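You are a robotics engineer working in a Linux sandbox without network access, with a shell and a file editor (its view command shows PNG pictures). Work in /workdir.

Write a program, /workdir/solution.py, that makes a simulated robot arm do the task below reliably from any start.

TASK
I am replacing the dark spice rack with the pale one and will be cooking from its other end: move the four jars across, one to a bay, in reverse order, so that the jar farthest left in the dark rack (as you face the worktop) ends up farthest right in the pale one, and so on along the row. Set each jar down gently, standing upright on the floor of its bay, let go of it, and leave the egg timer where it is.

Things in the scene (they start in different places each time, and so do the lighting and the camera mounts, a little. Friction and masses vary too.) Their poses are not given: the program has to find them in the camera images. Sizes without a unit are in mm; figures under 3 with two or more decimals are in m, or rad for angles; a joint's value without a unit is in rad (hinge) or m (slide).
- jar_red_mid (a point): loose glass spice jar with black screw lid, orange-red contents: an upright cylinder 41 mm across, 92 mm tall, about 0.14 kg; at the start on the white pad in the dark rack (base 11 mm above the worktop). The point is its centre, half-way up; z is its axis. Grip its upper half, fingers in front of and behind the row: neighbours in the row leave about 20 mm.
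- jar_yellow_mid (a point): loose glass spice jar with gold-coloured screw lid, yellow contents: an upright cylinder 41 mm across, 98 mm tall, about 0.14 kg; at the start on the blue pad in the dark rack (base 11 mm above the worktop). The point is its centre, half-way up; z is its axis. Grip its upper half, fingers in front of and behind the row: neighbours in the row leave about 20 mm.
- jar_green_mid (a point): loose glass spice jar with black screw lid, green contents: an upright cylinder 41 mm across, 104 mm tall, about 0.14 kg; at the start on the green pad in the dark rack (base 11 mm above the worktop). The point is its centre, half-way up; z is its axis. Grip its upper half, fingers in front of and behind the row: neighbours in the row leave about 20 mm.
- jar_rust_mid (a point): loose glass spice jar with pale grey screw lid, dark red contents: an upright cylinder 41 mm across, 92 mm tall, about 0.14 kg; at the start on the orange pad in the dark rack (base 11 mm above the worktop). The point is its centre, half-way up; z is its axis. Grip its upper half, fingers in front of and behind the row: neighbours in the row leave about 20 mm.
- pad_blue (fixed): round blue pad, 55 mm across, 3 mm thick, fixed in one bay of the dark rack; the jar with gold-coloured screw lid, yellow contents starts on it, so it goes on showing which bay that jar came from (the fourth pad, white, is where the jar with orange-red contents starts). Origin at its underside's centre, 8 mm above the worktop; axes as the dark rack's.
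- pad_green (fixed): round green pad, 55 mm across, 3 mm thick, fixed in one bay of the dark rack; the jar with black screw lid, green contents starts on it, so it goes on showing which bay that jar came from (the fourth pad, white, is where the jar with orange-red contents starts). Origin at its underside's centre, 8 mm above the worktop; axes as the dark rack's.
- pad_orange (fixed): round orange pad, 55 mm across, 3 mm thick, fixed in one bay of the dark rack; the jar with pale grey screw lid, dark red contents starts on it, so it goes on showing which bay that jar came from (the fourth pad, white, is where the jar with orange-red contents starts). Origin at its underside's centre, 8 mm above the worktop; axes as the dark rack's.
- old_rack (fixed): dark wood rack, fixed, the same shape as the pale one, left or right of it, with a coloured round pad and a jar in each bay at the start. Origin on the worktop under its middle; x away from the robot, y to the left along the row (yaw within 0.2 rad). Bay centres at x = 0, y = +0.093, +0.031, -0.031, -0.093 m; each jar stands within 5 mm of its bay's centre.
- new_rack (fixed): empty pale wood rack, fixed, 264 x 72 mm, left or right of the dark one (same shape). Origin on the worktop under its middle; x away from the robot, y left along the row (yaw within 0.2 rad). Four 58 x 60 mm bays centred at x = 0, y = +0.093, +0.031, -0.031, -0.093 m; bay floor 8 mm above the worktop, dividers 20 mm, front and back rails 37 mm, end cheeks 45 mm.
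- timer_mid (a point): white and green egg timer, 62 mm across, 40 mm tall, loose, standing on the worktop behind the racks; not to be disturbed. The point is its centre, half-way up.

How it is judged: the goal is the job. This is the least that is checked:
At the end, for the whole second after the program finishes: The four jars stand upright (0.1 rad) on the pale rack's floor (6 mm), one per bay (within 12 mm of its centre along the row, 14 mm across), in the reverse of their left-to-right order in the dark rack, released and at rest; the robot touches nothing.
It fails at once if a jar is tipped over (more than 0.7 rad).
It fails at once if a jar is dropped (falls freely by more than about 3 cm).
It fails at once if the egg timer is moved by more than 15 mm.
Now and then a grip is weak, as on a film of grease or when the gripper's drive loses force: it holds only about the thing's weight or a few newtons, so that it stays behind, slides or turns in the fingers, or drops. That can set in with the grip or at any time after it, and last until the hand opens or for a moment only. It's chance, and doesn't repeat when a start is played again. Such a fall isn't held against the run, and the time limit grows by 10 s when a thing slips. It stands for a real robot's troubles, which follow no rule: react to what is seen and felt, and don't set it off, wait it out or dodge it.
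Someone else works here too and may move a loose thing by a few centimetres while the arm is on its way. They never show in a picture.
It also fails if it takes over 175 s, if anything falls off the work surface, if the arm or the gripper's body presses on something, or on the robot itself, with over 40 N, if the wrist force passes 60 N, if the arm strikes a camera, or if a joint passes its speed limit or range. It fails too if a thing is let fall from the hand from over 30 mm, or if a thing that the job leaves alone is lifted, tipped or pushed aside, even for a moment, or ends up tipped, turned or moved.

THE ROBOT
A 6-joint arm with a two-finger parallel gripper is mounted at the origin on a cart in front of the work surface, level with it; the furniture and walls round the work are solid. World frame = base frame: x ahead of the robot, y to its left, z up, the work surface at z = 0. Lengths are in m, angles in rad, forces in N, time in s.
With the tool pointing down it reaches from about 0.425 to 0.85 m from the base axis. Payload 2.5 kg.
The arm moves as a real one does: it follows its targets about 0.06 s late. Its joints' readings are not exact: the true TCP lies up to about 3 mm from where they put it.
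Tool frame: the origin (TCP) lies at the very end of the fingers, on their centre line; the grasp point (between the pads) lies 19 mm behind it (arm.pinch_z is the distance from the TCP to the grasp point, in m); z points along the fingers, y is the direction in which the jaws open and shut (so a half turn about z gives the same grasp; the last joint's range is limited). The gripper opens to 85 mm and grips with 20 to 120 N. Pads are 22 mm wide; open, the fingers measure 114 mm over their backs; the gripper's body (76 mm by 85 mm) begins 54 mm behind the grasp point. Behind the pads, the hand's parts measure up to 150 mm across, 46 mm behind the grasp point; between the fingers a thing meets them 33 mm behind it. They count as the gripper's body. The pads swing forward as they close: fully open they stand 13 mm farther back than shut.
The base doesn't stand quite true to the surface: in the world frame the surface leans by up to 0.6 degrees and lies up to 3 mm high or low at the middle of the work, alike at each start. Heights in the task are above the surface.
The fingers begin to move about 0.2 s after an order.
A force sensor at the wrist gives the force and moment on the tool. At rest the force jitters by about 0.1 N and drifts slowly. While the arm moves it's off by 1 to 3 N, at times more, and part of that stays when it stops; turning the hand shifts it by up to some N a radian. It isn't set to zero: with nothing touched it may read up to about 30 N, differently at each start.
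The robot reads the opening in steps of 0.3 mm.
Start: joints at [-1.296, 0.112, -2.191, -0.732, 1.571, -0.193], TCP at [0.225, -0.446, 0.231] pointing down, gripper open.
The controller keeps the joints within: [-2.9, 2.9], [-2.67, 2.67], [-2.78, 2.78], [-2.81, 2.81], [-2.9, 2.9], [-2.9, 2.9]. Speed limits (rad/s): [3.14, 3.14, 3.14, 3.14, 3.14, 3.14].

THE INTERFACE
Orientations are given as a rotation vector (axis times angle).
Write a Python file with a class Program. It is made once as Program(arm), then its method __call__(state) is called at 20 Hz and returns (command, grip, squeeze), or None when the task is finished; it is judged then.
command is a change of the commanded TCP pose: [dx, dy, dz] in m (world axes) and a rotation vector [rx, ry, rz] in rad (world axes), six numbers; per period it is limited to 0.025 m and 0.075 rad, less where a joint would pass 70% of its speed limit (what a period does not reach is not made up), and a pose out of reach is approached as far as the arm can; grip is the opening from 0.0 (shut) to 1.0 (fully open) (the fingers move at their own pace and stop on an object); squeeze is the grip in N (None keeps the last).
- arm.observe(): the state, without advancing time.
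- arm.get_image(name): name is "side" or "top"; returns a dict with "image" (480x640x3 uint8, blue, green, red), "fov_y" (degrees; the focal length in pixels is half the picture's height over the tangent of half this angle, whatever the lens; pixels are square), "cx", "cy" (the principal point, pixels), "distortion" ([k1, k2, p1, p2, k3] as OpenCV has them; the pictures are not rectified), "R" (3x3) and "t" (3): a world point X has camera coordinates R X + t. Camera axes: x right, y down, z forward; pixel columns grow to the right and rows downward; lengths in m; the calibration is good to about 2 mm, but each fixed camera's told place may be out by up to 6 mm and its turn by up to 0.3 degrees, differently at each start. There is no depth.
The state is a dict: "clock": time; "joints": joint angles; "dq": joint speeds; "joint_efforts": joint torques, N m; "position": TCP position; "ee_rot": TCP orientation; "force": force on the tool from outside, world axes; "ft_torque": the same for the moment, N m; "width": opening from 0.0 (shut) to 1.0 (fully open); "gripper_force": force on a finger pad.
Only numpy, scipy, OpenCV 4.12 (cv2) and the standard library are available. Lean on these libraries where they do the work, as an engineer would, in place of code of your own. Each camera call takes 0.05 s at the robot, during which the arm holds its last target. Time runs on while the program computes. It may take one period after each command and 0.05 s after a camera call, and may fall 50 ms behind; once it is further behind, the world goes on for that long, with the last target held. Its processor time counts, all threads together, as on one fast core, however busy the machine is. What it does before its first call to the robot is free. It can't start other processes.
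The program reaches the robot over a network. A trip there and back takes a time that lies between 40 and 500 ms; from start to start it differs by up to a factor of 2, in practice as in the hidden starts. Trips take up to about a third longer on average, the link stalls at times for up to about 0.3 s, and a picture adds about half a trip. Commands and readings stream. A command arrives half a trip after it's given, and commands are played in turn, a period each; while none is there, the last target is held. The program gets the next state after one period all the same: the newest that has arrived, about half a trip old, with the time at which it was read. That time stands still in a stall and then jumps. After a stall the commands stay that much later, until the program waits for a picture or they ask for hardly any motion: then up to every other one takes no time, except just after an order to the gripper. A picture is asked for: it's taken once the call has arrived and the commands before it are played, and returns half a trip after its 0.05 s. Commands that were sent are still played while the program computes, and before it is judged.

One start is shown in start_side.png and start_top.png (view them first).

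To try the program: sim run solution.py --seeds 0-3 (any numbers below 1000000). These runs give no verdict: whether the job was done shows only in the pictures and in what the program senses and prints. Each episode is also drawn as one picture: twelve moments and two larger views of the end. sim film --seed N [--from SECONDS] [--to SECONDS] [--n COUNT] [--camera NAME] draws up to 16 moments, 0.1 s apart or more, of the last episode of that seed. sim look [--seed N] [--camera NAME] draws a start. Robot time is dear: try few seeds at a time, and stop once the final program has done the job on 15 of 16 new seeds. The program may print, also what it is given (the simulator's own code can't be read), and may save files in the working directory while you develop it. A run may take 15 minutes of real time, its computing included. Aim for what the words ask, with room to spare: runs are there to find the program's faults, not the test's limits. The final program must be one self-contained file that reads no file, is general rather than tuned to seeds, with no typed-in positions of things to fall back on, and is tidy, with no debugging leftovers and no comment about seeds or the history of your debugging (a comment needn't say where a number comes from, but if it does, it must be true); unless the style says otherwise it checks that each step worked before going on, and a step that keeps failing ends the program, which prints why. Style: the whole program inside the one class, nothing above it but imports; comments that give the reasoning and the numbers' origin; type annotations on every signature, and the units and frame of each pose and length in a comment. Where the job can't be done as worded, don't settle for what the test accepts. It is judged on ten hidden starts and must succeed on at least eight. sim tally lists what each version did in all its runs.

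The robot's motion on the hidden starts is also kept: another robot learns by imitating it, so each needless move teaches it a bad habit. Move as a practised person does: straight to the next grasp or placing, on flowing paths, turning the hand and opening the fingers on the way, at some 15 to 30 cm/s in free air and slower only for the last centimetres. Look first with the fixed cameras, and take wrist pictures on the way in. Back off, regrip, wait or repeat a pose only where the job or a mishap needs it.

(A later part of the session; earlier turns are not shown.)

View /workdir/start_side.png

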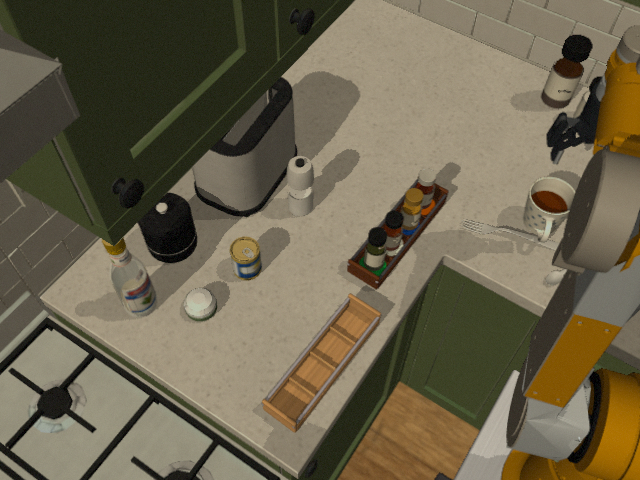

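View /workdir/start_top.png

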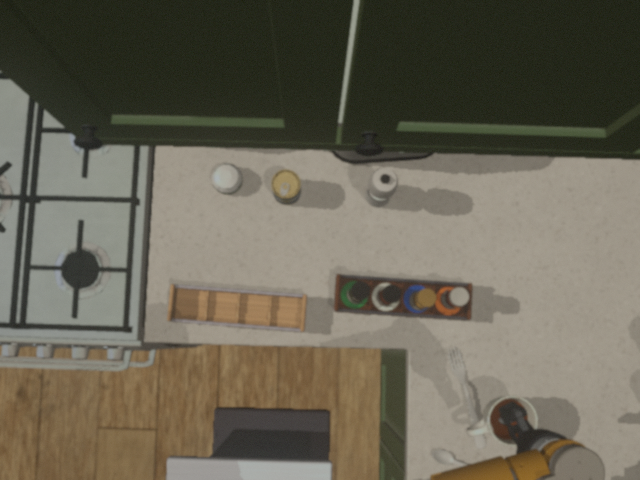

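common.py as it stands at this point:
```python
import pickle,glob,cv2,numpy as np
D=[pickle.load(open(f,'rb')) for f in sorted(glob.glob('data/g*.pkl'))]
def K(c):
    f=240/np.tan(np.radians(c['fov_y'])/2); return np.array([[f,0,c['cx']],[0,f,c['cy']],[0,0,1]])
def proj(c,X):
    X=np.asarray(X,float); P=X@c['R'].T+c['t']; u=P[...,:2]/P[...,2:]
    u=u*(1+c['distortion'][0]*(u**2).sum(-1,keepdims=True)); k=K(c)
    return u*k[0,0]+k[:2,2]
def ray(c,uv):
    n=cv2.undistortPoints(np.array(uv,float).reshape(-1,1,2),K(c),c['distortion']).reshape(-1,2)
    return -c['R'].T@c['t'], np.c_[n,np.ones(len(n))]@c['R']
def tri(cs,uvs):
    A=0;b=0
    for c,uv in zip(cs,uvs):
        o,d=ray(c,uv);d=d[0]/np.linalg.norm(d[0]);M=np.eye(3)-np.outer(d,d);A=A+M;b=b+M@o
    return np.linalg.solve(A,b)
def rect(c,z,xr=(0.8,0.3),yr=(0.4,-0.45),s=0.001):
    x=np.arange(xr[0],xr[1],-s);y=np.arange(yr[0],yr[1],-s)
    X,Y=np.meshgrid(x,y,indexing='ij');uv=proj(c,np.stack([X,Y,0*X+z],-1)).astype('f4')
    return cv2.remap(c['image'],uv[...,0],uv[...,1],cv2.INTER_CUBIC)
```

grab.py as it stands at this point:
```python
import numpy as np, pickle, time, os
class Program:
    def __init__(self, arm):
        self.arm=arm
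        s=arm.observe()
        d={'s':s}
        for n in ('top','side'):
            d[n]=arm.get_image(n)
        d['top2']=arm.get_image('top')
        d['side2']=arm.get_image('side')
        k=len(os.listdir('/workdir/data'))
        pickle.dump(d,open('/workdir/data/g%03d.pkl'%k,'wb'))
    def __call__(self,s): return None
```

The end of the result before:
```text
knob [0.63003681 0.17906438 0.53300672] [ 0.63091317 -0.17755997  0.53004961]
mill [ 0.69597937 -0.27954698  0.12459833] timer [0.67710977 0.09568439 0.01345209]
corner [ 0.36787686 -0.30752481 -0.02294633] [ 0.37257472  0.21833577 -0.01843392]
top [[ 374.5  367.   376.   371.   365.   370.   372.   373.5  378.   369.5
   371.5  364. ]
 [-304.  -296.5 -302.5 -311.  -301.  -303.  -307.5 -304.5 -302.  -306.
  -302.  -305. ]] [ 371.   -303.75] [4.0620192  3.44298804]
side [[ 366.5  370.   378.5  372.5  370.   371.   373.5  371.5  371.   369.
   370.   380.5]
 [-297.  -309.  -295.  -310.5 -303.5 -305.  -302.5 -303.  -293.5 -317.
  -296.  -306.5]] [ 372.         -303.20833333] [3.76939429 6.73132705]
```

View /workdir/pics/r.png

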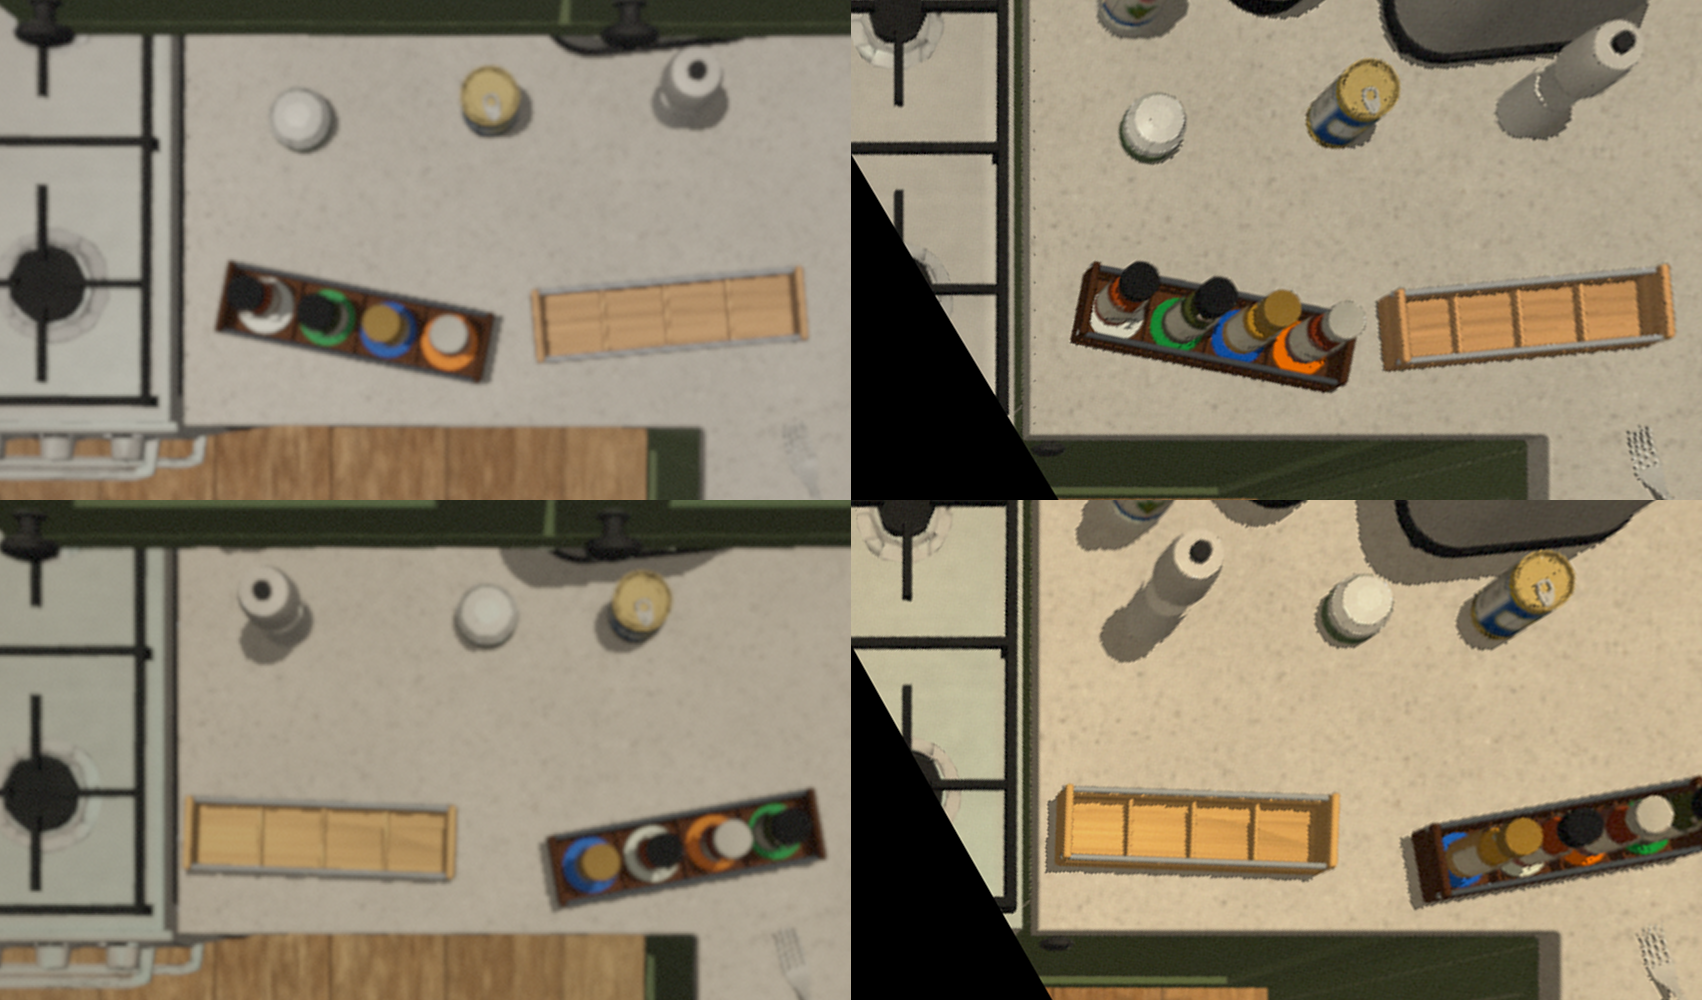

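```bash
cd /workdir; cat > per.py <<'E'
import cv2, numpy as np
from scipy.ndimage import map_coordinates
from scipy.optimize import least_squares, linear_sum_assignment
from scipy.spatial.transform import Rotation
class P:
    BAY_Y=np.array([0.093,0.031,-0.031,-0.093])
    BOXES=[(0,(0,0,.004),(.036,.124,.004))]+[(1,(0,y,.014),(.030,.002,.006)) for y in(-.062,0,.062)]+\
      [(2,(0,y,.0225),(.036,.005,.0225)) for y in(-.127,.127)]+[(3,(x,0,.034),(.003,.122,.003)) for x in(-.033,.033)]+\
      [(4,(x,0,.012),(.003,.122,.004)) for x in(-.033,.033)]
    def camera(self,c):
        c=dict(c); f=240/np.tan(np.radians(c['fov_y'])/2)
        c['K']=np.array([[f,0,c['cx']],[0,f,c['cy']],[0,0,1]]); c['eye']=-c['R'].T@c['t']
        c['pix']=cv2.GaussianBlur(np.sqrt(c['image'].astype('f4')/255),(0,0),0.7)
        return c
    def project(self,c,X):
        p=(X-c['eye'])@c['R'].T; u=p[...,:2]/p[...,2:]
        u=u*(1+c['distortion'][0]*(u**2).sum(-1,keepdims=True))
        return u*c['K'][0,0]+c['K'][:2,2]
    def colours(self,c,X):
        uv=self.project(c,X).reshape(-1,2)
        return np.stack([map_coordinates(c['pix'][...,k],uv[:,::-1].T,order=1,mode='nearest') for k in range(3)],-1).reshape(X.shape)
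    def turn(self,a): return Rotation.from_rotvec([0,0,a]).as_matrix()
    def place(self,pose,X): return X@self.turn(pose[2]).T+[pose[0],pose[1],0]
    def coarse(self,c):
        s=.002; x=np.arange(.33,.70,s); y=np.arange(-.55,.45,s)
        X=np.stack(np.broadcast_arrays(x[:,None],y[None],.025),-1)
        im=self.colours(c,X)
        dark=-im.mean(2); warm=(im[...,2]-im[...,0])/(im.sum(2)+.05)
        u,v=np.meshgrid(np.arange(-40,41)*s,np.arange(-82,83)*s,indexing='ij')
        out=[]
        for f in(dark,warm):
            best=(-9,)
            for a in np.arange(-.24,.241,.03):
                d=np.maximum(abs(u*np.cos(a)+v*np.sin(a))-.035,abs(v*np.cos(a)-u*np.sin(a))-.132)
                ins=d<0; ring=(d>0)&(d<.016)
                r=cv2.matchTemplate(f.astype('f4'),(ins/ins.sum()-ring/ring.sum()).astype('f4'),cv2.TM_CCORR)
                if out:
                    r[:,abs(y[82:-82]-out[0][1][1])<.24]=-9
                _,m,_,(j,i)=cv2.minMaxLoc(r)
                if m>best[0]: best=(m,np.array([x[i+40],y[j+82],a]))
            out.append(best)
        return out
    def cast(self,c,aim,racks,cyls):
        # returns points,label,owner
        o=c['eye']; d=aim-o
        t=-o[2]/d[:,2]; lab=np.zeros(len(d),int)
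        for k,pose in enumerate(racks):
            R=self.turn(pose[2]); ol=(o-[pose[0],pose[1],0])@R; dl=1/(d@R)
            for part,mid,half in self.BOXES:
                a=(mid-ol)*dl; b=half*abs(dl); near=a-b; t0=near.max(1)
                hit=(t0<(a+b).min(1))&(t0<t)
                t[hit]=t0[hit]; lab[hit]=1+20*k+3*part+(near[hit].argmax(1) if part!=3 else 0)
        A=(d[:,:2]**2).sum(1)
        for l,(x,y),r,z0,z1 in cyls:
            e=o[:2]-(x,y); B=d[:,:2]@e/A; disc=B*B-(e@e-r*r)/A; q=np.sqrt(np.maximum(disc,0))
            top=(z1-o[2])/d[:,2]; t0=np.maximum(-B-q,top)
            hit=(disc>0)&(t0<np.minimum(-B+q,(z0-o[2])/d[:,2]))&(t0<t)
            t[hit]=t0[hit]; lab[hit]=l+(t0==top)[hit]
        return o+t[:,None]*d,lab
    def jar(self,k,xy,h,z=.011):
        l=100+20*k
        return [(l,xy,.0205,z,z+.010),(l+2,xy,.0205,z+.010,z+.52*h),(l+4,xy,.0205,z+.52*h,z+h-.026),(l+4,xy,.016,z+h-.026,z+h-.016),(l+6,xy,.018,z+h-.016,z+h)]
    def spread(self,col,lab):
        n=np.bincount(lab); mean=np.stack([np.bincount(lab,col[:,k]) for k in range(3)],1)/np.maximum(n,1)[:,None]
        return col-mean[lab]
    def fit_rack(self,c,pose,jars=None,rounds=2):
        rng=np.random.default_rng(0)
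        for _ in range(rounds):
            aim=self.place(pose,rng.uniform([-.052,-.152,.02],[.052,.152,.02],(7000,3)))
            cy=[]
            if jars is not None:
                for k,(xy,h) in enumerate(jars):
                    cy+=self.jar(k,self.place(pose,np.r_[xy,0])[:2],h)+[(60+2*k,self.place(pose,np.array([0,self.BAY_Y[k],0]))[:2],.0275,.008,.011)]
            X,lab=self.cast(c,aim,[pose],cy)
            keep=lab<100; X=(X[keep]-[pose[0],pose[1],0])@self.turn(pose[2]); lab=lab[keep]
            r=least_squares(lambda p:self.spread(self.colours(c,self.place(pose+p*[1,1,10],X)),lab).ravel(),np.zeros(3),x_scale=.002,loss='soft_l1',f_scale=.04,xtol=1e-2,ftol=1e-4,max_nfev=10)
            pose=pose+r.x*[1,1,10]
        return pose
E
cat > t2.py <<'E'
from common import *
from per import P
import time
p=P(); rows=[]
for i,d in enumerate(D):
    t0=time.process_time()
    cs=[p.camera(d[n]) for n in('top','side')]
    (s0,dk),(s1,pl)=p.coarse(cs[0]); t1=time.process_time()
    J=[(np.array([0,y]),.097) for y in p.BAY_Y]
    dk0=p.fit_rack(cs[0],dk,J); pl0=p.fit_rack(cs[0],pl)
    pl1=p.fit_rack(cs[1],pl0,rounds=3); dk1=p.fit_rack(cs[1],dk0+pl1-pl0,J)
    f=lambda v:np.round(v*1000,1)
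    print(i,round(s0,2),round(s1,3),f(dk0),f(pl0),'coarse',f(dk-dk0),f(pl-pl0),'side',f(dk1-dk0),f(pl1-pl0),round(t1-t0,2),round(time.process_time()-t1,2))
    if i in(0,1,11):
      row=[]
      for c,ps in zip(cs,((dk0,pl0),(dk1,pl1))):
        x=np.arange(.6,.4,-.0005);y=np.arange(.24,-.42,-.0005)
        aim=np.stack(np.broadcast_arrays(x[:,None],y[None],.02),-1)
        cy=sum([p.jar(k,p.place(ps[0],np.r_[xy,0])[:2],h)+[(60+2*k,p.place(ps[0],np.r_[xy,0])[:2],.0275,.008,.011)] for k,(xy,h) in enumerate(J)],[])
        X,lab=p.cast(c,aim.reshape(-1,3),ps,cy); lab=lab.reshape(aim.shape[:2])
        im=(p.colours(c,aim)*255).astype('u1')
        e=(lab!=np.roll(lab,1,0))|(lab!=np.roll(lab,1,1)); im[e]=(255,0,255)
        row.append(im)
      rows.append(np.vstack(row))
cv2.imwrite('pics/r.png',np.vstack(rows[:2]))
E
python3 t2.py
```

View /workdir/pics/r.png

```text
0 0.25 0.057 [ 475.9   40.8 -195.1] [ 483.8 -265.6   87.6] coarse [  0.1   1.2 -14.9] [-1.8 -0.4  2.4] side [-9.4  6.2  4. ] [-7.9  8.   5.9] 0.07 1.16
1 0.26 0.059 [ 451.3 -280.8  180.5] [457.5  65.1 -35.8] coarse [ 0.7 -1.2 -0.5] [ 4.5 12.9 35.8] side [  2.7 -12.8   2. ] [2.6 1.2 0.9] 0.09 1.48
2 0.27 0.056 [ 458.3   43.5 -163.3] [ 473.6 -277.5 -178.7] coarse [-0.3  2.5 13.3] [-1.6  3.5 -1.3] side [1.2 6.7 2.6] [ 4.6 12.4  4. ] 0.12 1.37
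3 0.24 0.054 [ 445.2 -294.1   35.4] [ 445.    35.4 -133.9] coarse [ 0.8 -1.9 -5.4] [-1.   0.6 13.9] side [ 1.  -0.3 -2. ] [ 1.3  0.7 -0.6] 0.24 1.01
4 0.25 0.053 [ 482.3   51.7 -172.5] [ 463.1 -289.5 -133.2] coarse [-0.3  0.3 -7.5] [  0.9  -0.5 -16.8] side [ 2.2 -0.2 11. ] [ 5.4 -0.8 10.3] 0.22 1.1
5 0.27 0.053 [ 441.4 -289.3  -87.9] [ 479.7   60.1 -187.1] coarse [ 0.6 -0.7 -2.1] [0.3 3.9 7.1] side [ 1.3 -2.2  7.7] [0.9 3.3 8.5] 0.22 1.24
6 0.19 0.045 [466.4  41.6 -48.9] [ 486.1 -281.9  -63.3] coarse [ -0.4   2.4 -11.1] [ 1.9 -0.1  3.3] side [2.9 5.3 0.4] [ 3.   5.  -3.5] 0.22 1.0
7 0.25 0.064 [ 457.4 -265.7 -105.8] [472.8  58.6 129.1] coarse [  0.6  -2.3 -14.2] [-0.8  9.4 -9.1] side [-2.1  1.3  2.2] [-1.7 10.2  3.4] 0.22 1.62
8 0.24 0.06 [ 481.6 -261.9  109.6] [485.4  44.1 162.7] coarse [ 0.4 -2.1 10.4] [  2.6   1.9 -12.7] side [-7.8  7.3 12.4] [-9.9  5.7 12.3] 0.23 1.24
9 0.24 0.053 [455.9  66.8 117.5] [ 482.4 -293.5  -51. ] coarse [ 0.1 -0.8  2.5] [-0.4 -0.5 -9. ] side [-0.9 -7.1 -1.5] [ 0.3 -9.5  0.1] 0.24 1.18
10 0.2 0.054 [ 488.2   40.8 -141.2] [ 466.8 -297.2  135.6] coarse [-0.2  1.2 -8.8] [  1.2  -4.8 -15.6] side [-2.5  7.1  3.6] [-2.1  4.3  3.4] 0.24 1.09
11 0.24 0.059 [ 437.6   48.2 -192.3] [ 432.6 -269.5 -152.6] coarse [ 0.4  1.8 12.3] [5.4 3.5 2.6] side [10.5  1.9 16.6] [-2.2  5.5  1.3] 0.22 1.8
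```

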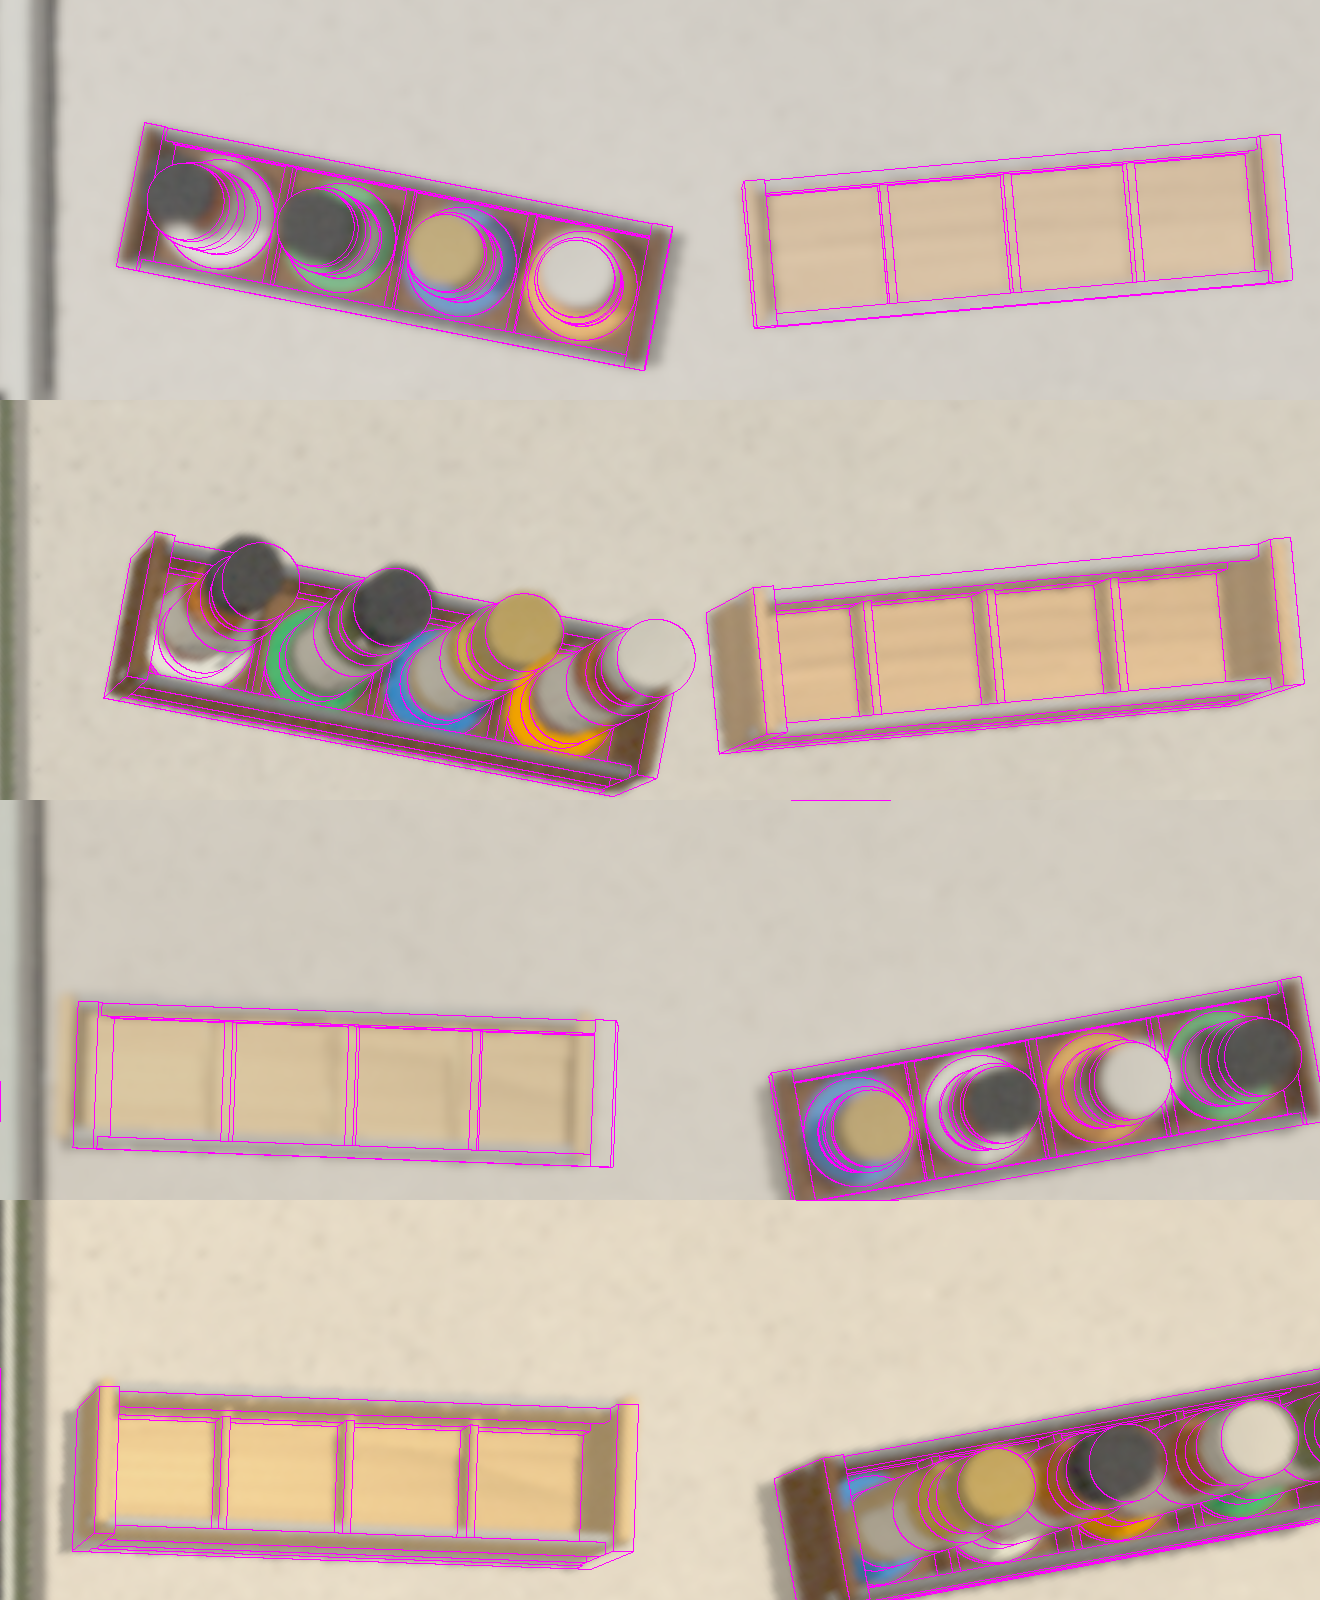

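```bash
cd /workdir; python3 - <<'E'
s=open('per.py').read()
s=s.replace("from scipy.optimize import least_squares,","from scipy.optimize import minimize,")
s=s.replace("""        c['pix']=cv2.GaussianBlur(np.sqrt(c['image'].astype('f4')/255),(0,0),0.7)
""","""        g=np.log(cv2.GaussianBlur(c['image'].astype('f4'),(0,0),0.7)+25)
        c['pix']=cv2.transform(g,np.array([[1/3*self.LW]*3,[-.7,0,.7],[-.4,.8,-.4]]))
""").replace("class P:\n","class P:\n    LW=.3\n")
a=s.index("        uv=self.project(c,X).resh"); b=s.index("    def turn")
s=s[:a]+"""        uv=self.project(c,X).astype('f4')
        return cv2.remap(c['pix'],uv.reshape(-1,*uv.shape[-2:]),None,cv2.INTER_LINEAR,borderMode=cv2.BORDER_REPLICATE).reshape(X.shape)
"""+s[b:]
s=s.replace("dark=-im.mean(2); warm=(im[...,2]-im[...,0])/(im.sum(2)+.05)","dark=-im[...,0]; warm=im[...,1]")
a=s.index("            r=least_squares"); b=s.index("            pose=pose+r.x")
s=s[:a]+"""            cost=lambda p:np.sqrt((self.spread(self.colours(c,self.place(pose+p*[1,1,10],X)),lab)**2).sum(1)+.05**2).mean()
            r=minimize(cost,np.zeros(3),method='Nelder-Mead',options=dict(initial_simplex=np.vstack([np.zeros(3),np.eye(3)*.002]),xatol=2e-4,fatol=1))
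"""+s[b:]
open('per.py','w').write(s)
s=open('t2.py').read()
s=s.replace("im=(p.colours(c,aim)*255).astype('u1')","im=p.colours(dict(c,pix=c['image']),aim)")
s=s.replace("    if i in(0,1,11):","""    for nm,c,ps in (('tp',cs[0],pl0),('sp',cs[1],pl1),('td',cs[0],dk0)):
        x=np.arange(.05,-.05,-.00025);y=np.arange(.15,-.15,-.00025)
        av.setdefault(nm,[]).append(p.colours(dict(c,pix=c['image']),p.place(ps,np.stack(np.broadcast_arrays(x[:,None],y[None],.037),-1))))
    if i in(1,11):""").replace("rows=[]","rows=[];av={}")
s+="cv2.imwrite('pics/av.png',np.vstack([np.mean(v,0) for v in av.values()]))\n"
open('t2.py','w').write(s)
E
python3 t2.py
```

View /workdir/pics/r.png

View /workdir/pics/av.png

```text
0 0.19 0.206 [ 476.   41. -198.] [ 484.1 -264.3   86.6] coarse [ -0.   1. -12.] [-2.1 -1.7  3.4] side [-9.6  6.8  4.4] [-7.9  6.8  6.8] 0.06 0.3
1 0.2 0.217 [ 451.4 -280.8  179.5] [461.3  75.2 -36.8] coarse [-1.4 -1.2  0.5] [ 0.7  2.8 36.8] side [  2.8 -11.4  -0.7] [ 3.6 -9.3 -1.2] 0.05 0.33
2 0.21 0.204 [ 458.3   43.4 -164. ] [ 475.1 -273.9 -178.1] coarse [-0.3  2.6 14. ] [-3.1 -0.1 -1.9] side [1.3 8.4 3.5] [2.6 8.1 4. ] 0.12 0.32
3 0.18 0.199 [ 445.2 -294.    34.6] [ 444.6   35.  -135.2] coarse [ 0.8 -2.  -4.6] [ 1.4  1.  15.2] side [ 1.2 -0.7 -2.7] [1.4 1.3 0.7] 0.06 0.3
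4 0.19 0.196 [ 482.5   51.6 -173.5] [ 464.2 -289.  -133.9] coarse [-0.5  0.4 -6.5] [ -0.2  -1.  -16.1] side [ 2.5  0.6 11.8] [ 5.6 -1.4  8.1] 0.05 0.28
5 0.2 0.196 [ 441.4 -289.6  -90.8] [ 480.2   61.3 -186. ] coarse [ 0.6 -0.4  0.8] [-0.2  2.7  6. ] side [ 1.5 -1.6 10.5] [0.1 1.9 6.6] 0.05 0.27
6 0.15 0.164 [466.7  41.2 -47.8] [ 490.3 -281.1  -65.2] coarse [ -0.7   2.8 -12.2] [-2.3 -0.9  5.2] side [ 3.1  6.  -2.1] [ 2.1  3.5 -2.4] 0.05 0.27
7 0.2 0.23 [ 457.5 -266.  -106.3] [473.3  64.7 131.6] coarse [  0.5  -2.  -13.7] [ -1.3   3.3 -11.6] side [-2.   2.6  1. ] [-1.8  4.2  0.2] 0.05 0.29
8 0.19 0.216 [ 482.4 -261.8  108.9] [491.1  44.3 162.8] coarse [-0.4 -2.2 11.1] [ -3.1   1.7 -12.8] side [-7.9  8.7  9. ] [-9.5  6.9  9.7] 0.05 0.3
9 0.18 0.197 [456.   67.2 114.5] [ 483.3 -292.6  -52.1] coarse [-0.  -1.2  5.5] [-1.3 -1.4 -7.9] side [-0.9 -7.   0.2] [ -0.5 -10.4   1.8] 0.05 0.29
10 0.15 0.195 [ 488.2   40.4 -141.5] [ 466.1 -299.7  135. ] coarse [-0.2  1.6 -8.5] [  1.9  -2.3 -15. ] side [-2.5  7.6  2.7] [-0.6  6.2  4. ] 0.05 0.29
11 0.19 0.213 [ 438.4   48.7 -188.3] [ 440.1 -265.3 -146.8] coarse [-0.4  1.3  8.3] [-2.1 -0.7 -3.2] side [15.3  1.7  5.7] [17.2 -1.7  4.2] 0.04 0.3
[ WARN:0@12.031] global loadsave.cpp:1063 imwrite_ Unsupported depth image for selected encoder is fallbacked to CV_8U.
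```

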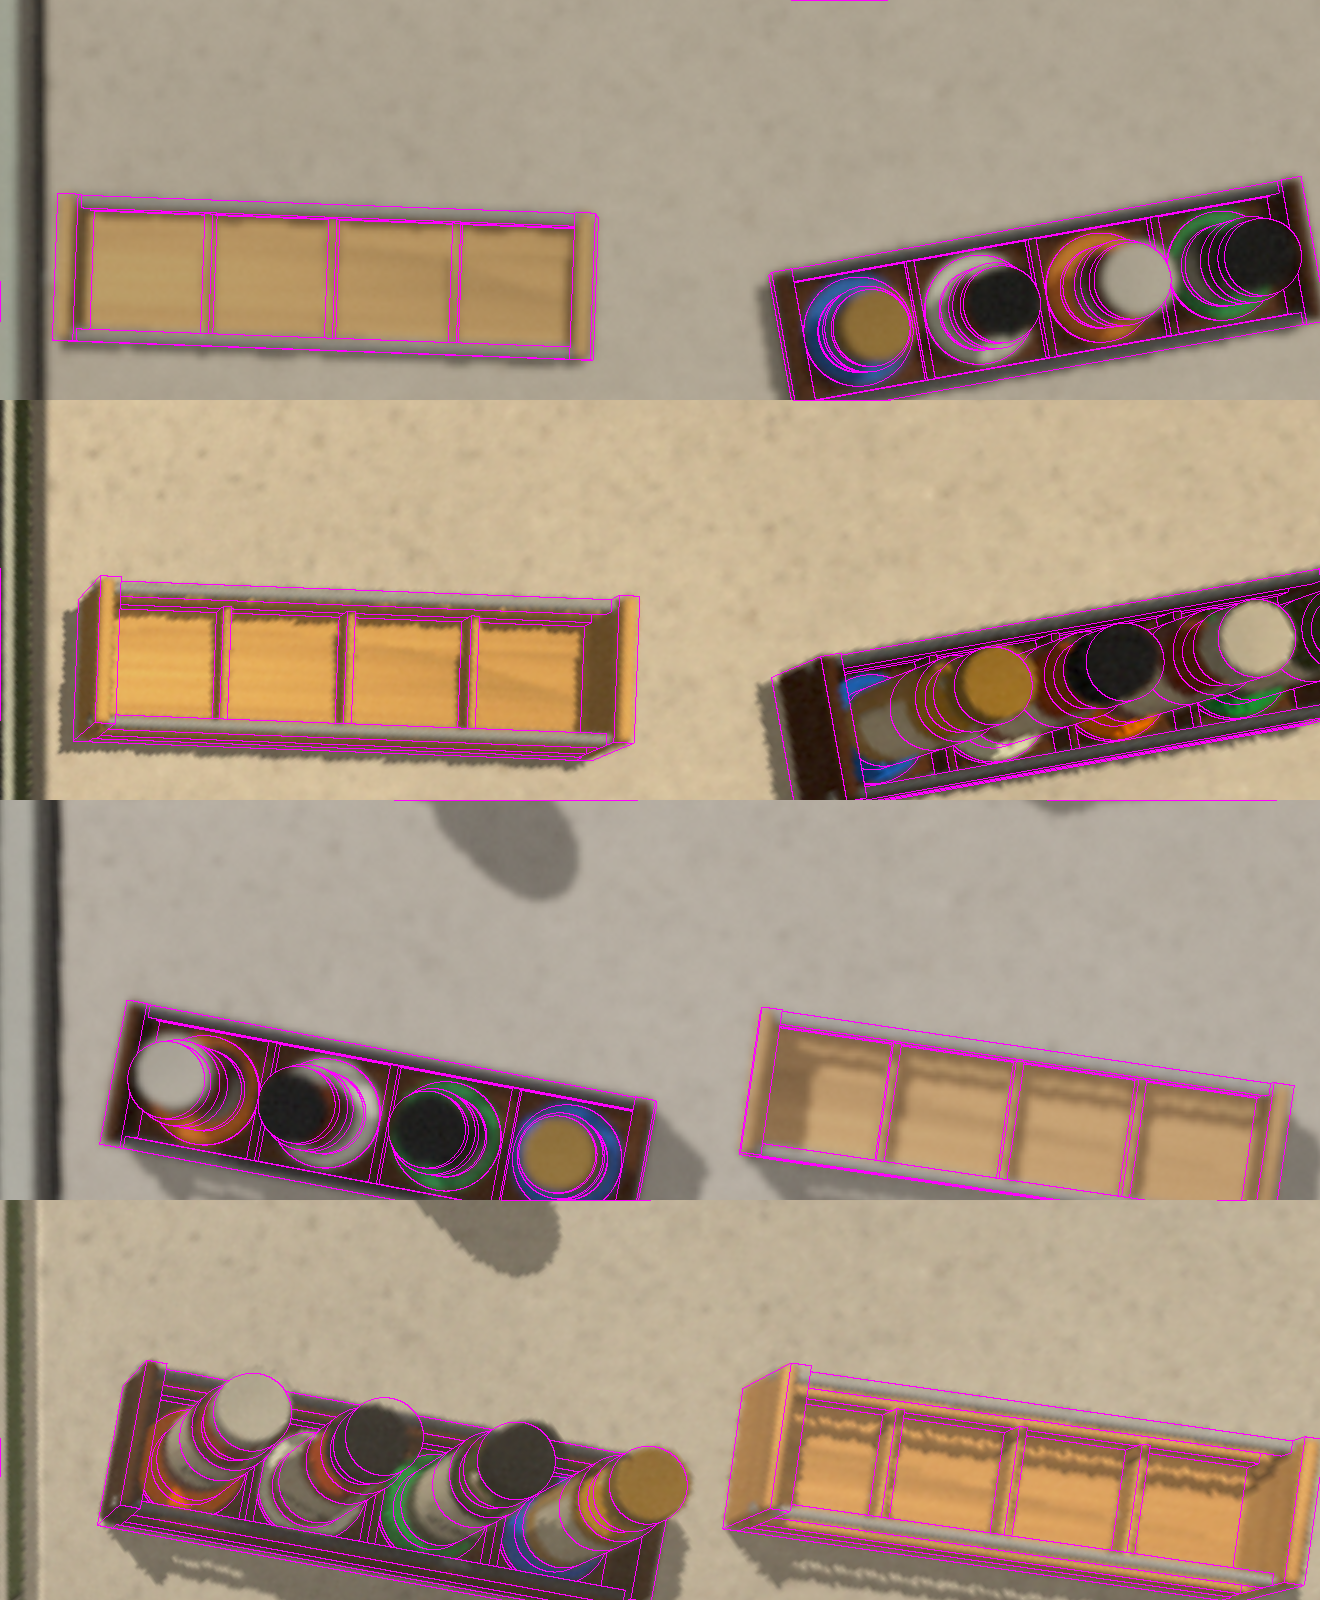

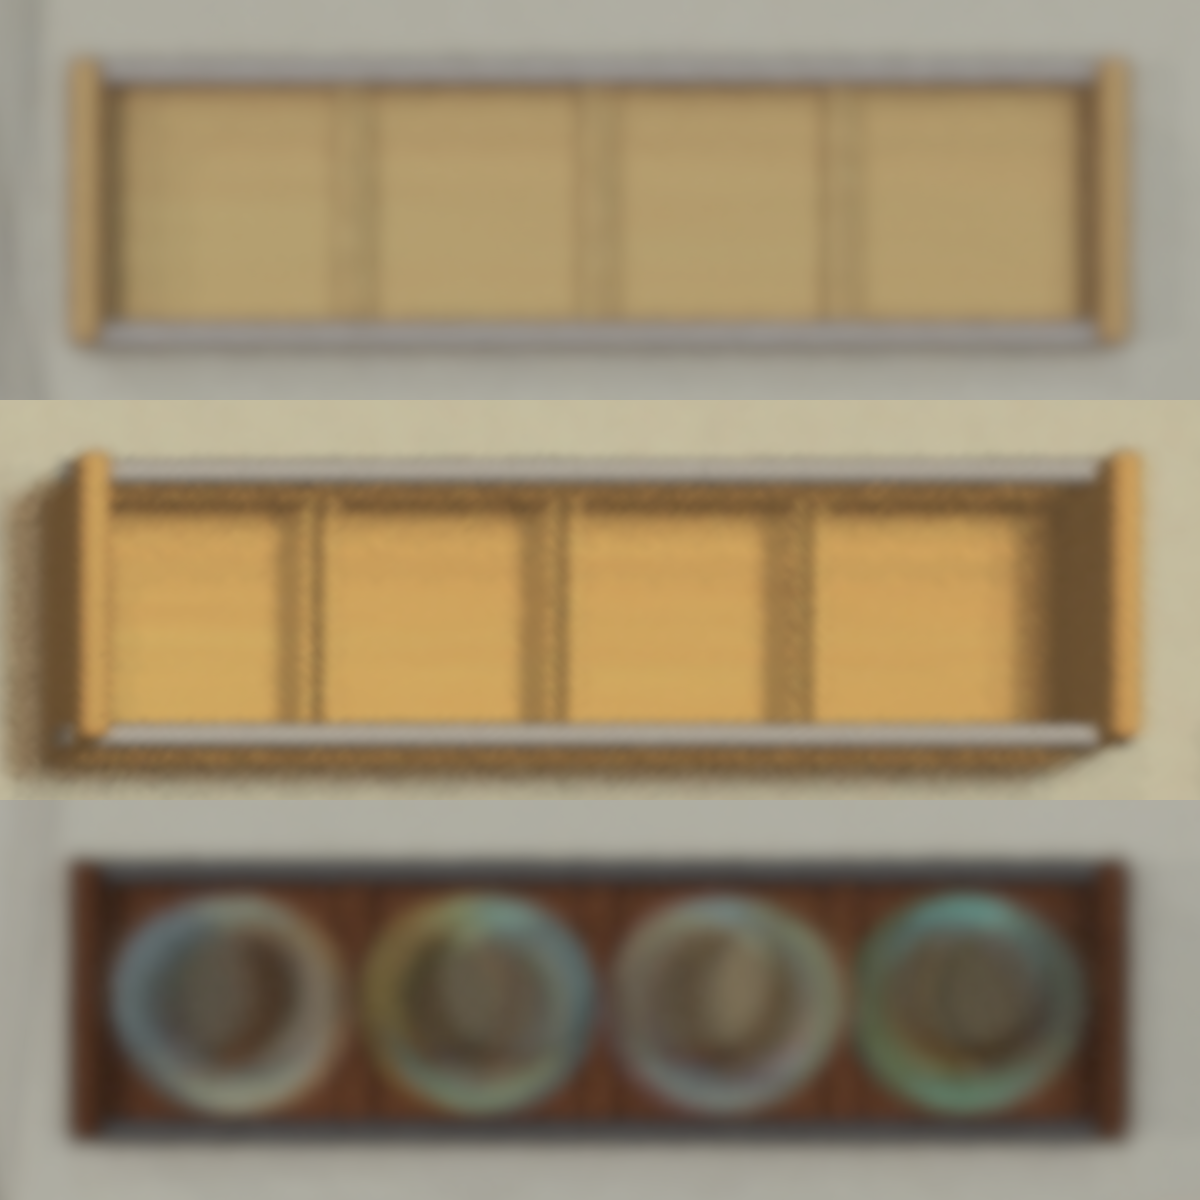

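```bash
cd /workdir; sed -i 's/(2,(0,y,.0225),(.036,.005,.0225)) for y in(-.127,.127)/(2,(0,y,.0225),(.036,.004,.0225)) for y in(-.128,.128)/' per.py
cat per.py > exp1.py; cat >> exp1.py <<'E'
import pickle,os
class Program(P):
    def __init__(self,arm):
        self.arm=arm; self.log=[]; self.pics=[]; self.gen=self.run(); self.tag=''
    def __call__(self,s):
        self.s=s
        c=next(self.gen,None)
        self.log.append((dict(s),self.cmd.copy(),self.grip,self.tag))
        if c is None:
            pickle.dump((self.log,self.pics,self.info),open('/workdir/data/e%03d.pkl'%len([f for f in os.listdir('/workdir/data') if f[0]=='e']),'wb'))
        return c
    def rot(self,yaw): return Rotation.from_rotvec([0,0,yaw-np.pi/2])*Rotation.from_rotvec([np.pi,0,0])
    def step(self,q):
        r=self.rot(q[3]); d=np.r_[q[:3]-self.cmd[:3],(r*self.R.inv()).as_rotvec()]; self.R=r; self.cmd=np.array(q)
        return d,self.grip,self.sq
    def move(self,legs,stop=None):
        pts=[self.cmd]; ts=[0]
        for p,v in legs:
            ts.append(ts[-1]+max(np.linalg.norm((p-pts[-1])[:3])/v,abs(p[3]-pts[-1][3])/.9)); pts.append(np.array(p))
        t=np.arange(-.35,ts[-1]+.4,.05); k=np.hanning(9)[1:-1]; k/=k.sum()
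        path=np.stack([np.convolve(np.interp(t,ts,np.array(pts)[:,i]),k,'valid') for i in range(4)],1)[2:]
        for q in path:
            if stop and stop(): return True
            yield self.step(q)
    def wait(self,t):
        for _ in range(int(t/.05)): yield self.step(self.cmd)
    def pic(self,tag):
        self.pics.append((tag,self.cmd.copy(),{n:self.arm.get_image(n) for n in('top','side')},self.arm.observe()))
    def run(self):
        self.R=Rotation.from_rotvec(self.s['ee_rot']); x=self.R.apply([1,0,0])
        self.cmd=np.r_[self.s['position'],np.arctan2(x[1],x[0])+np.pi/2]; self.grip=1.; self.sq=20.
        self.pic('start'); cs=[self.camera(self.pics[0][2][n]) for n in('top','side')]
        (s0,dk),(s1,pl)=self.coarse(cs[0]); J=[(np.array([0,y]),.097) for y in self.BAY_Y]
        dk0=self.fit_rack(cs[0],dk,J); pl0=self.fit_rack(cs[0],pl)
        pl1=self.fit_rack(cs[1],pl0,rounds=3); dk1=self.fit_rack(cs[1],dk0+pl1-pl0,J)
        self.info=(dk0,dk1,pl0,pl1); dk=(dk0+dk1)/2; pl=(pl0+pl1)/2
        first=True
        for i in ([3,2,1,0] if dk[1]>pl[1] else [0,1,2,3]):
            a=self.place(dk,np.array([0,self.BAY_Y[i],0])); b=self.place(pl,np.array([0,self.BAY_Y[3-i],0]))
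            A=lambda z,dx=0:np.array([a[0]+dx,a[1],z,dk[2]]); B=lambda z,dx=0:np.array([b[0]+dx,b[1],z,pl[2]])
            legs=[(np.array([.45,-.28,.2,0]),.25)] if first else []; first=False
            self.tag='go'; yield from self.move(legs+[(A(.145),.25),(A(.13),.1)])
            yield from self.wait(.3); self.pic('hover')
            self.tag='down'; yield from self.move([(A(.068),.1)])
            self.tag='grip'; self.grip=0.; yield from self.wait(1.6); self.pic('grip')
            self.tag='lift'; yield from self.move([(A(.125),.12)]); yield from self.wait(.6); self.pic('lift')
            self.tag='carry'; yield from self.move([(A(.125,.07),.2),(B(.125,.07),.25),(B(.125),.2)]); yield from self.wait(.3); self.pic('over')
            self.tag='lower'; yield from self.move([(B(.073),.1)]); yield from self.wait(.7)
            f0=self.s['force'][2]
            self.tag='touch'; yield from self.move([(B(.056),.006)],lambda:self.s['force'][2]-f0>3); yield from self.wait(.8)
            self.tag='open'; self.grip=1.; yield from self.wait(1.2); self.pic('open')
            self.tag='up'; yield from self.move([(B(.145),.15)])
        self.pic('end')
E
sim run exp1.py --seeds 0-1
```

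```text
seed 0: ran (83.44 s, 0.43 s of it while the program computed)
  peaks (forces smoothed over 0.04 s; joint_speed as a share of its limit): {'wrist_N': 15.35, 'joint_speed': 0.31}
seed 1: ran (90.46 s, 0.4 s of it while the program computed)
  peaks (forces smoothed over 0.04 s; joint_speed as a share of its limit): {'wrist_N': 19.62, 'joint_speed': 0.29}
seed 0 drawn, picture: /workdir/pics/film_14_0.png
seed 1 drawn, picture: /workdir/pics/film_14_1.png
2 run
```

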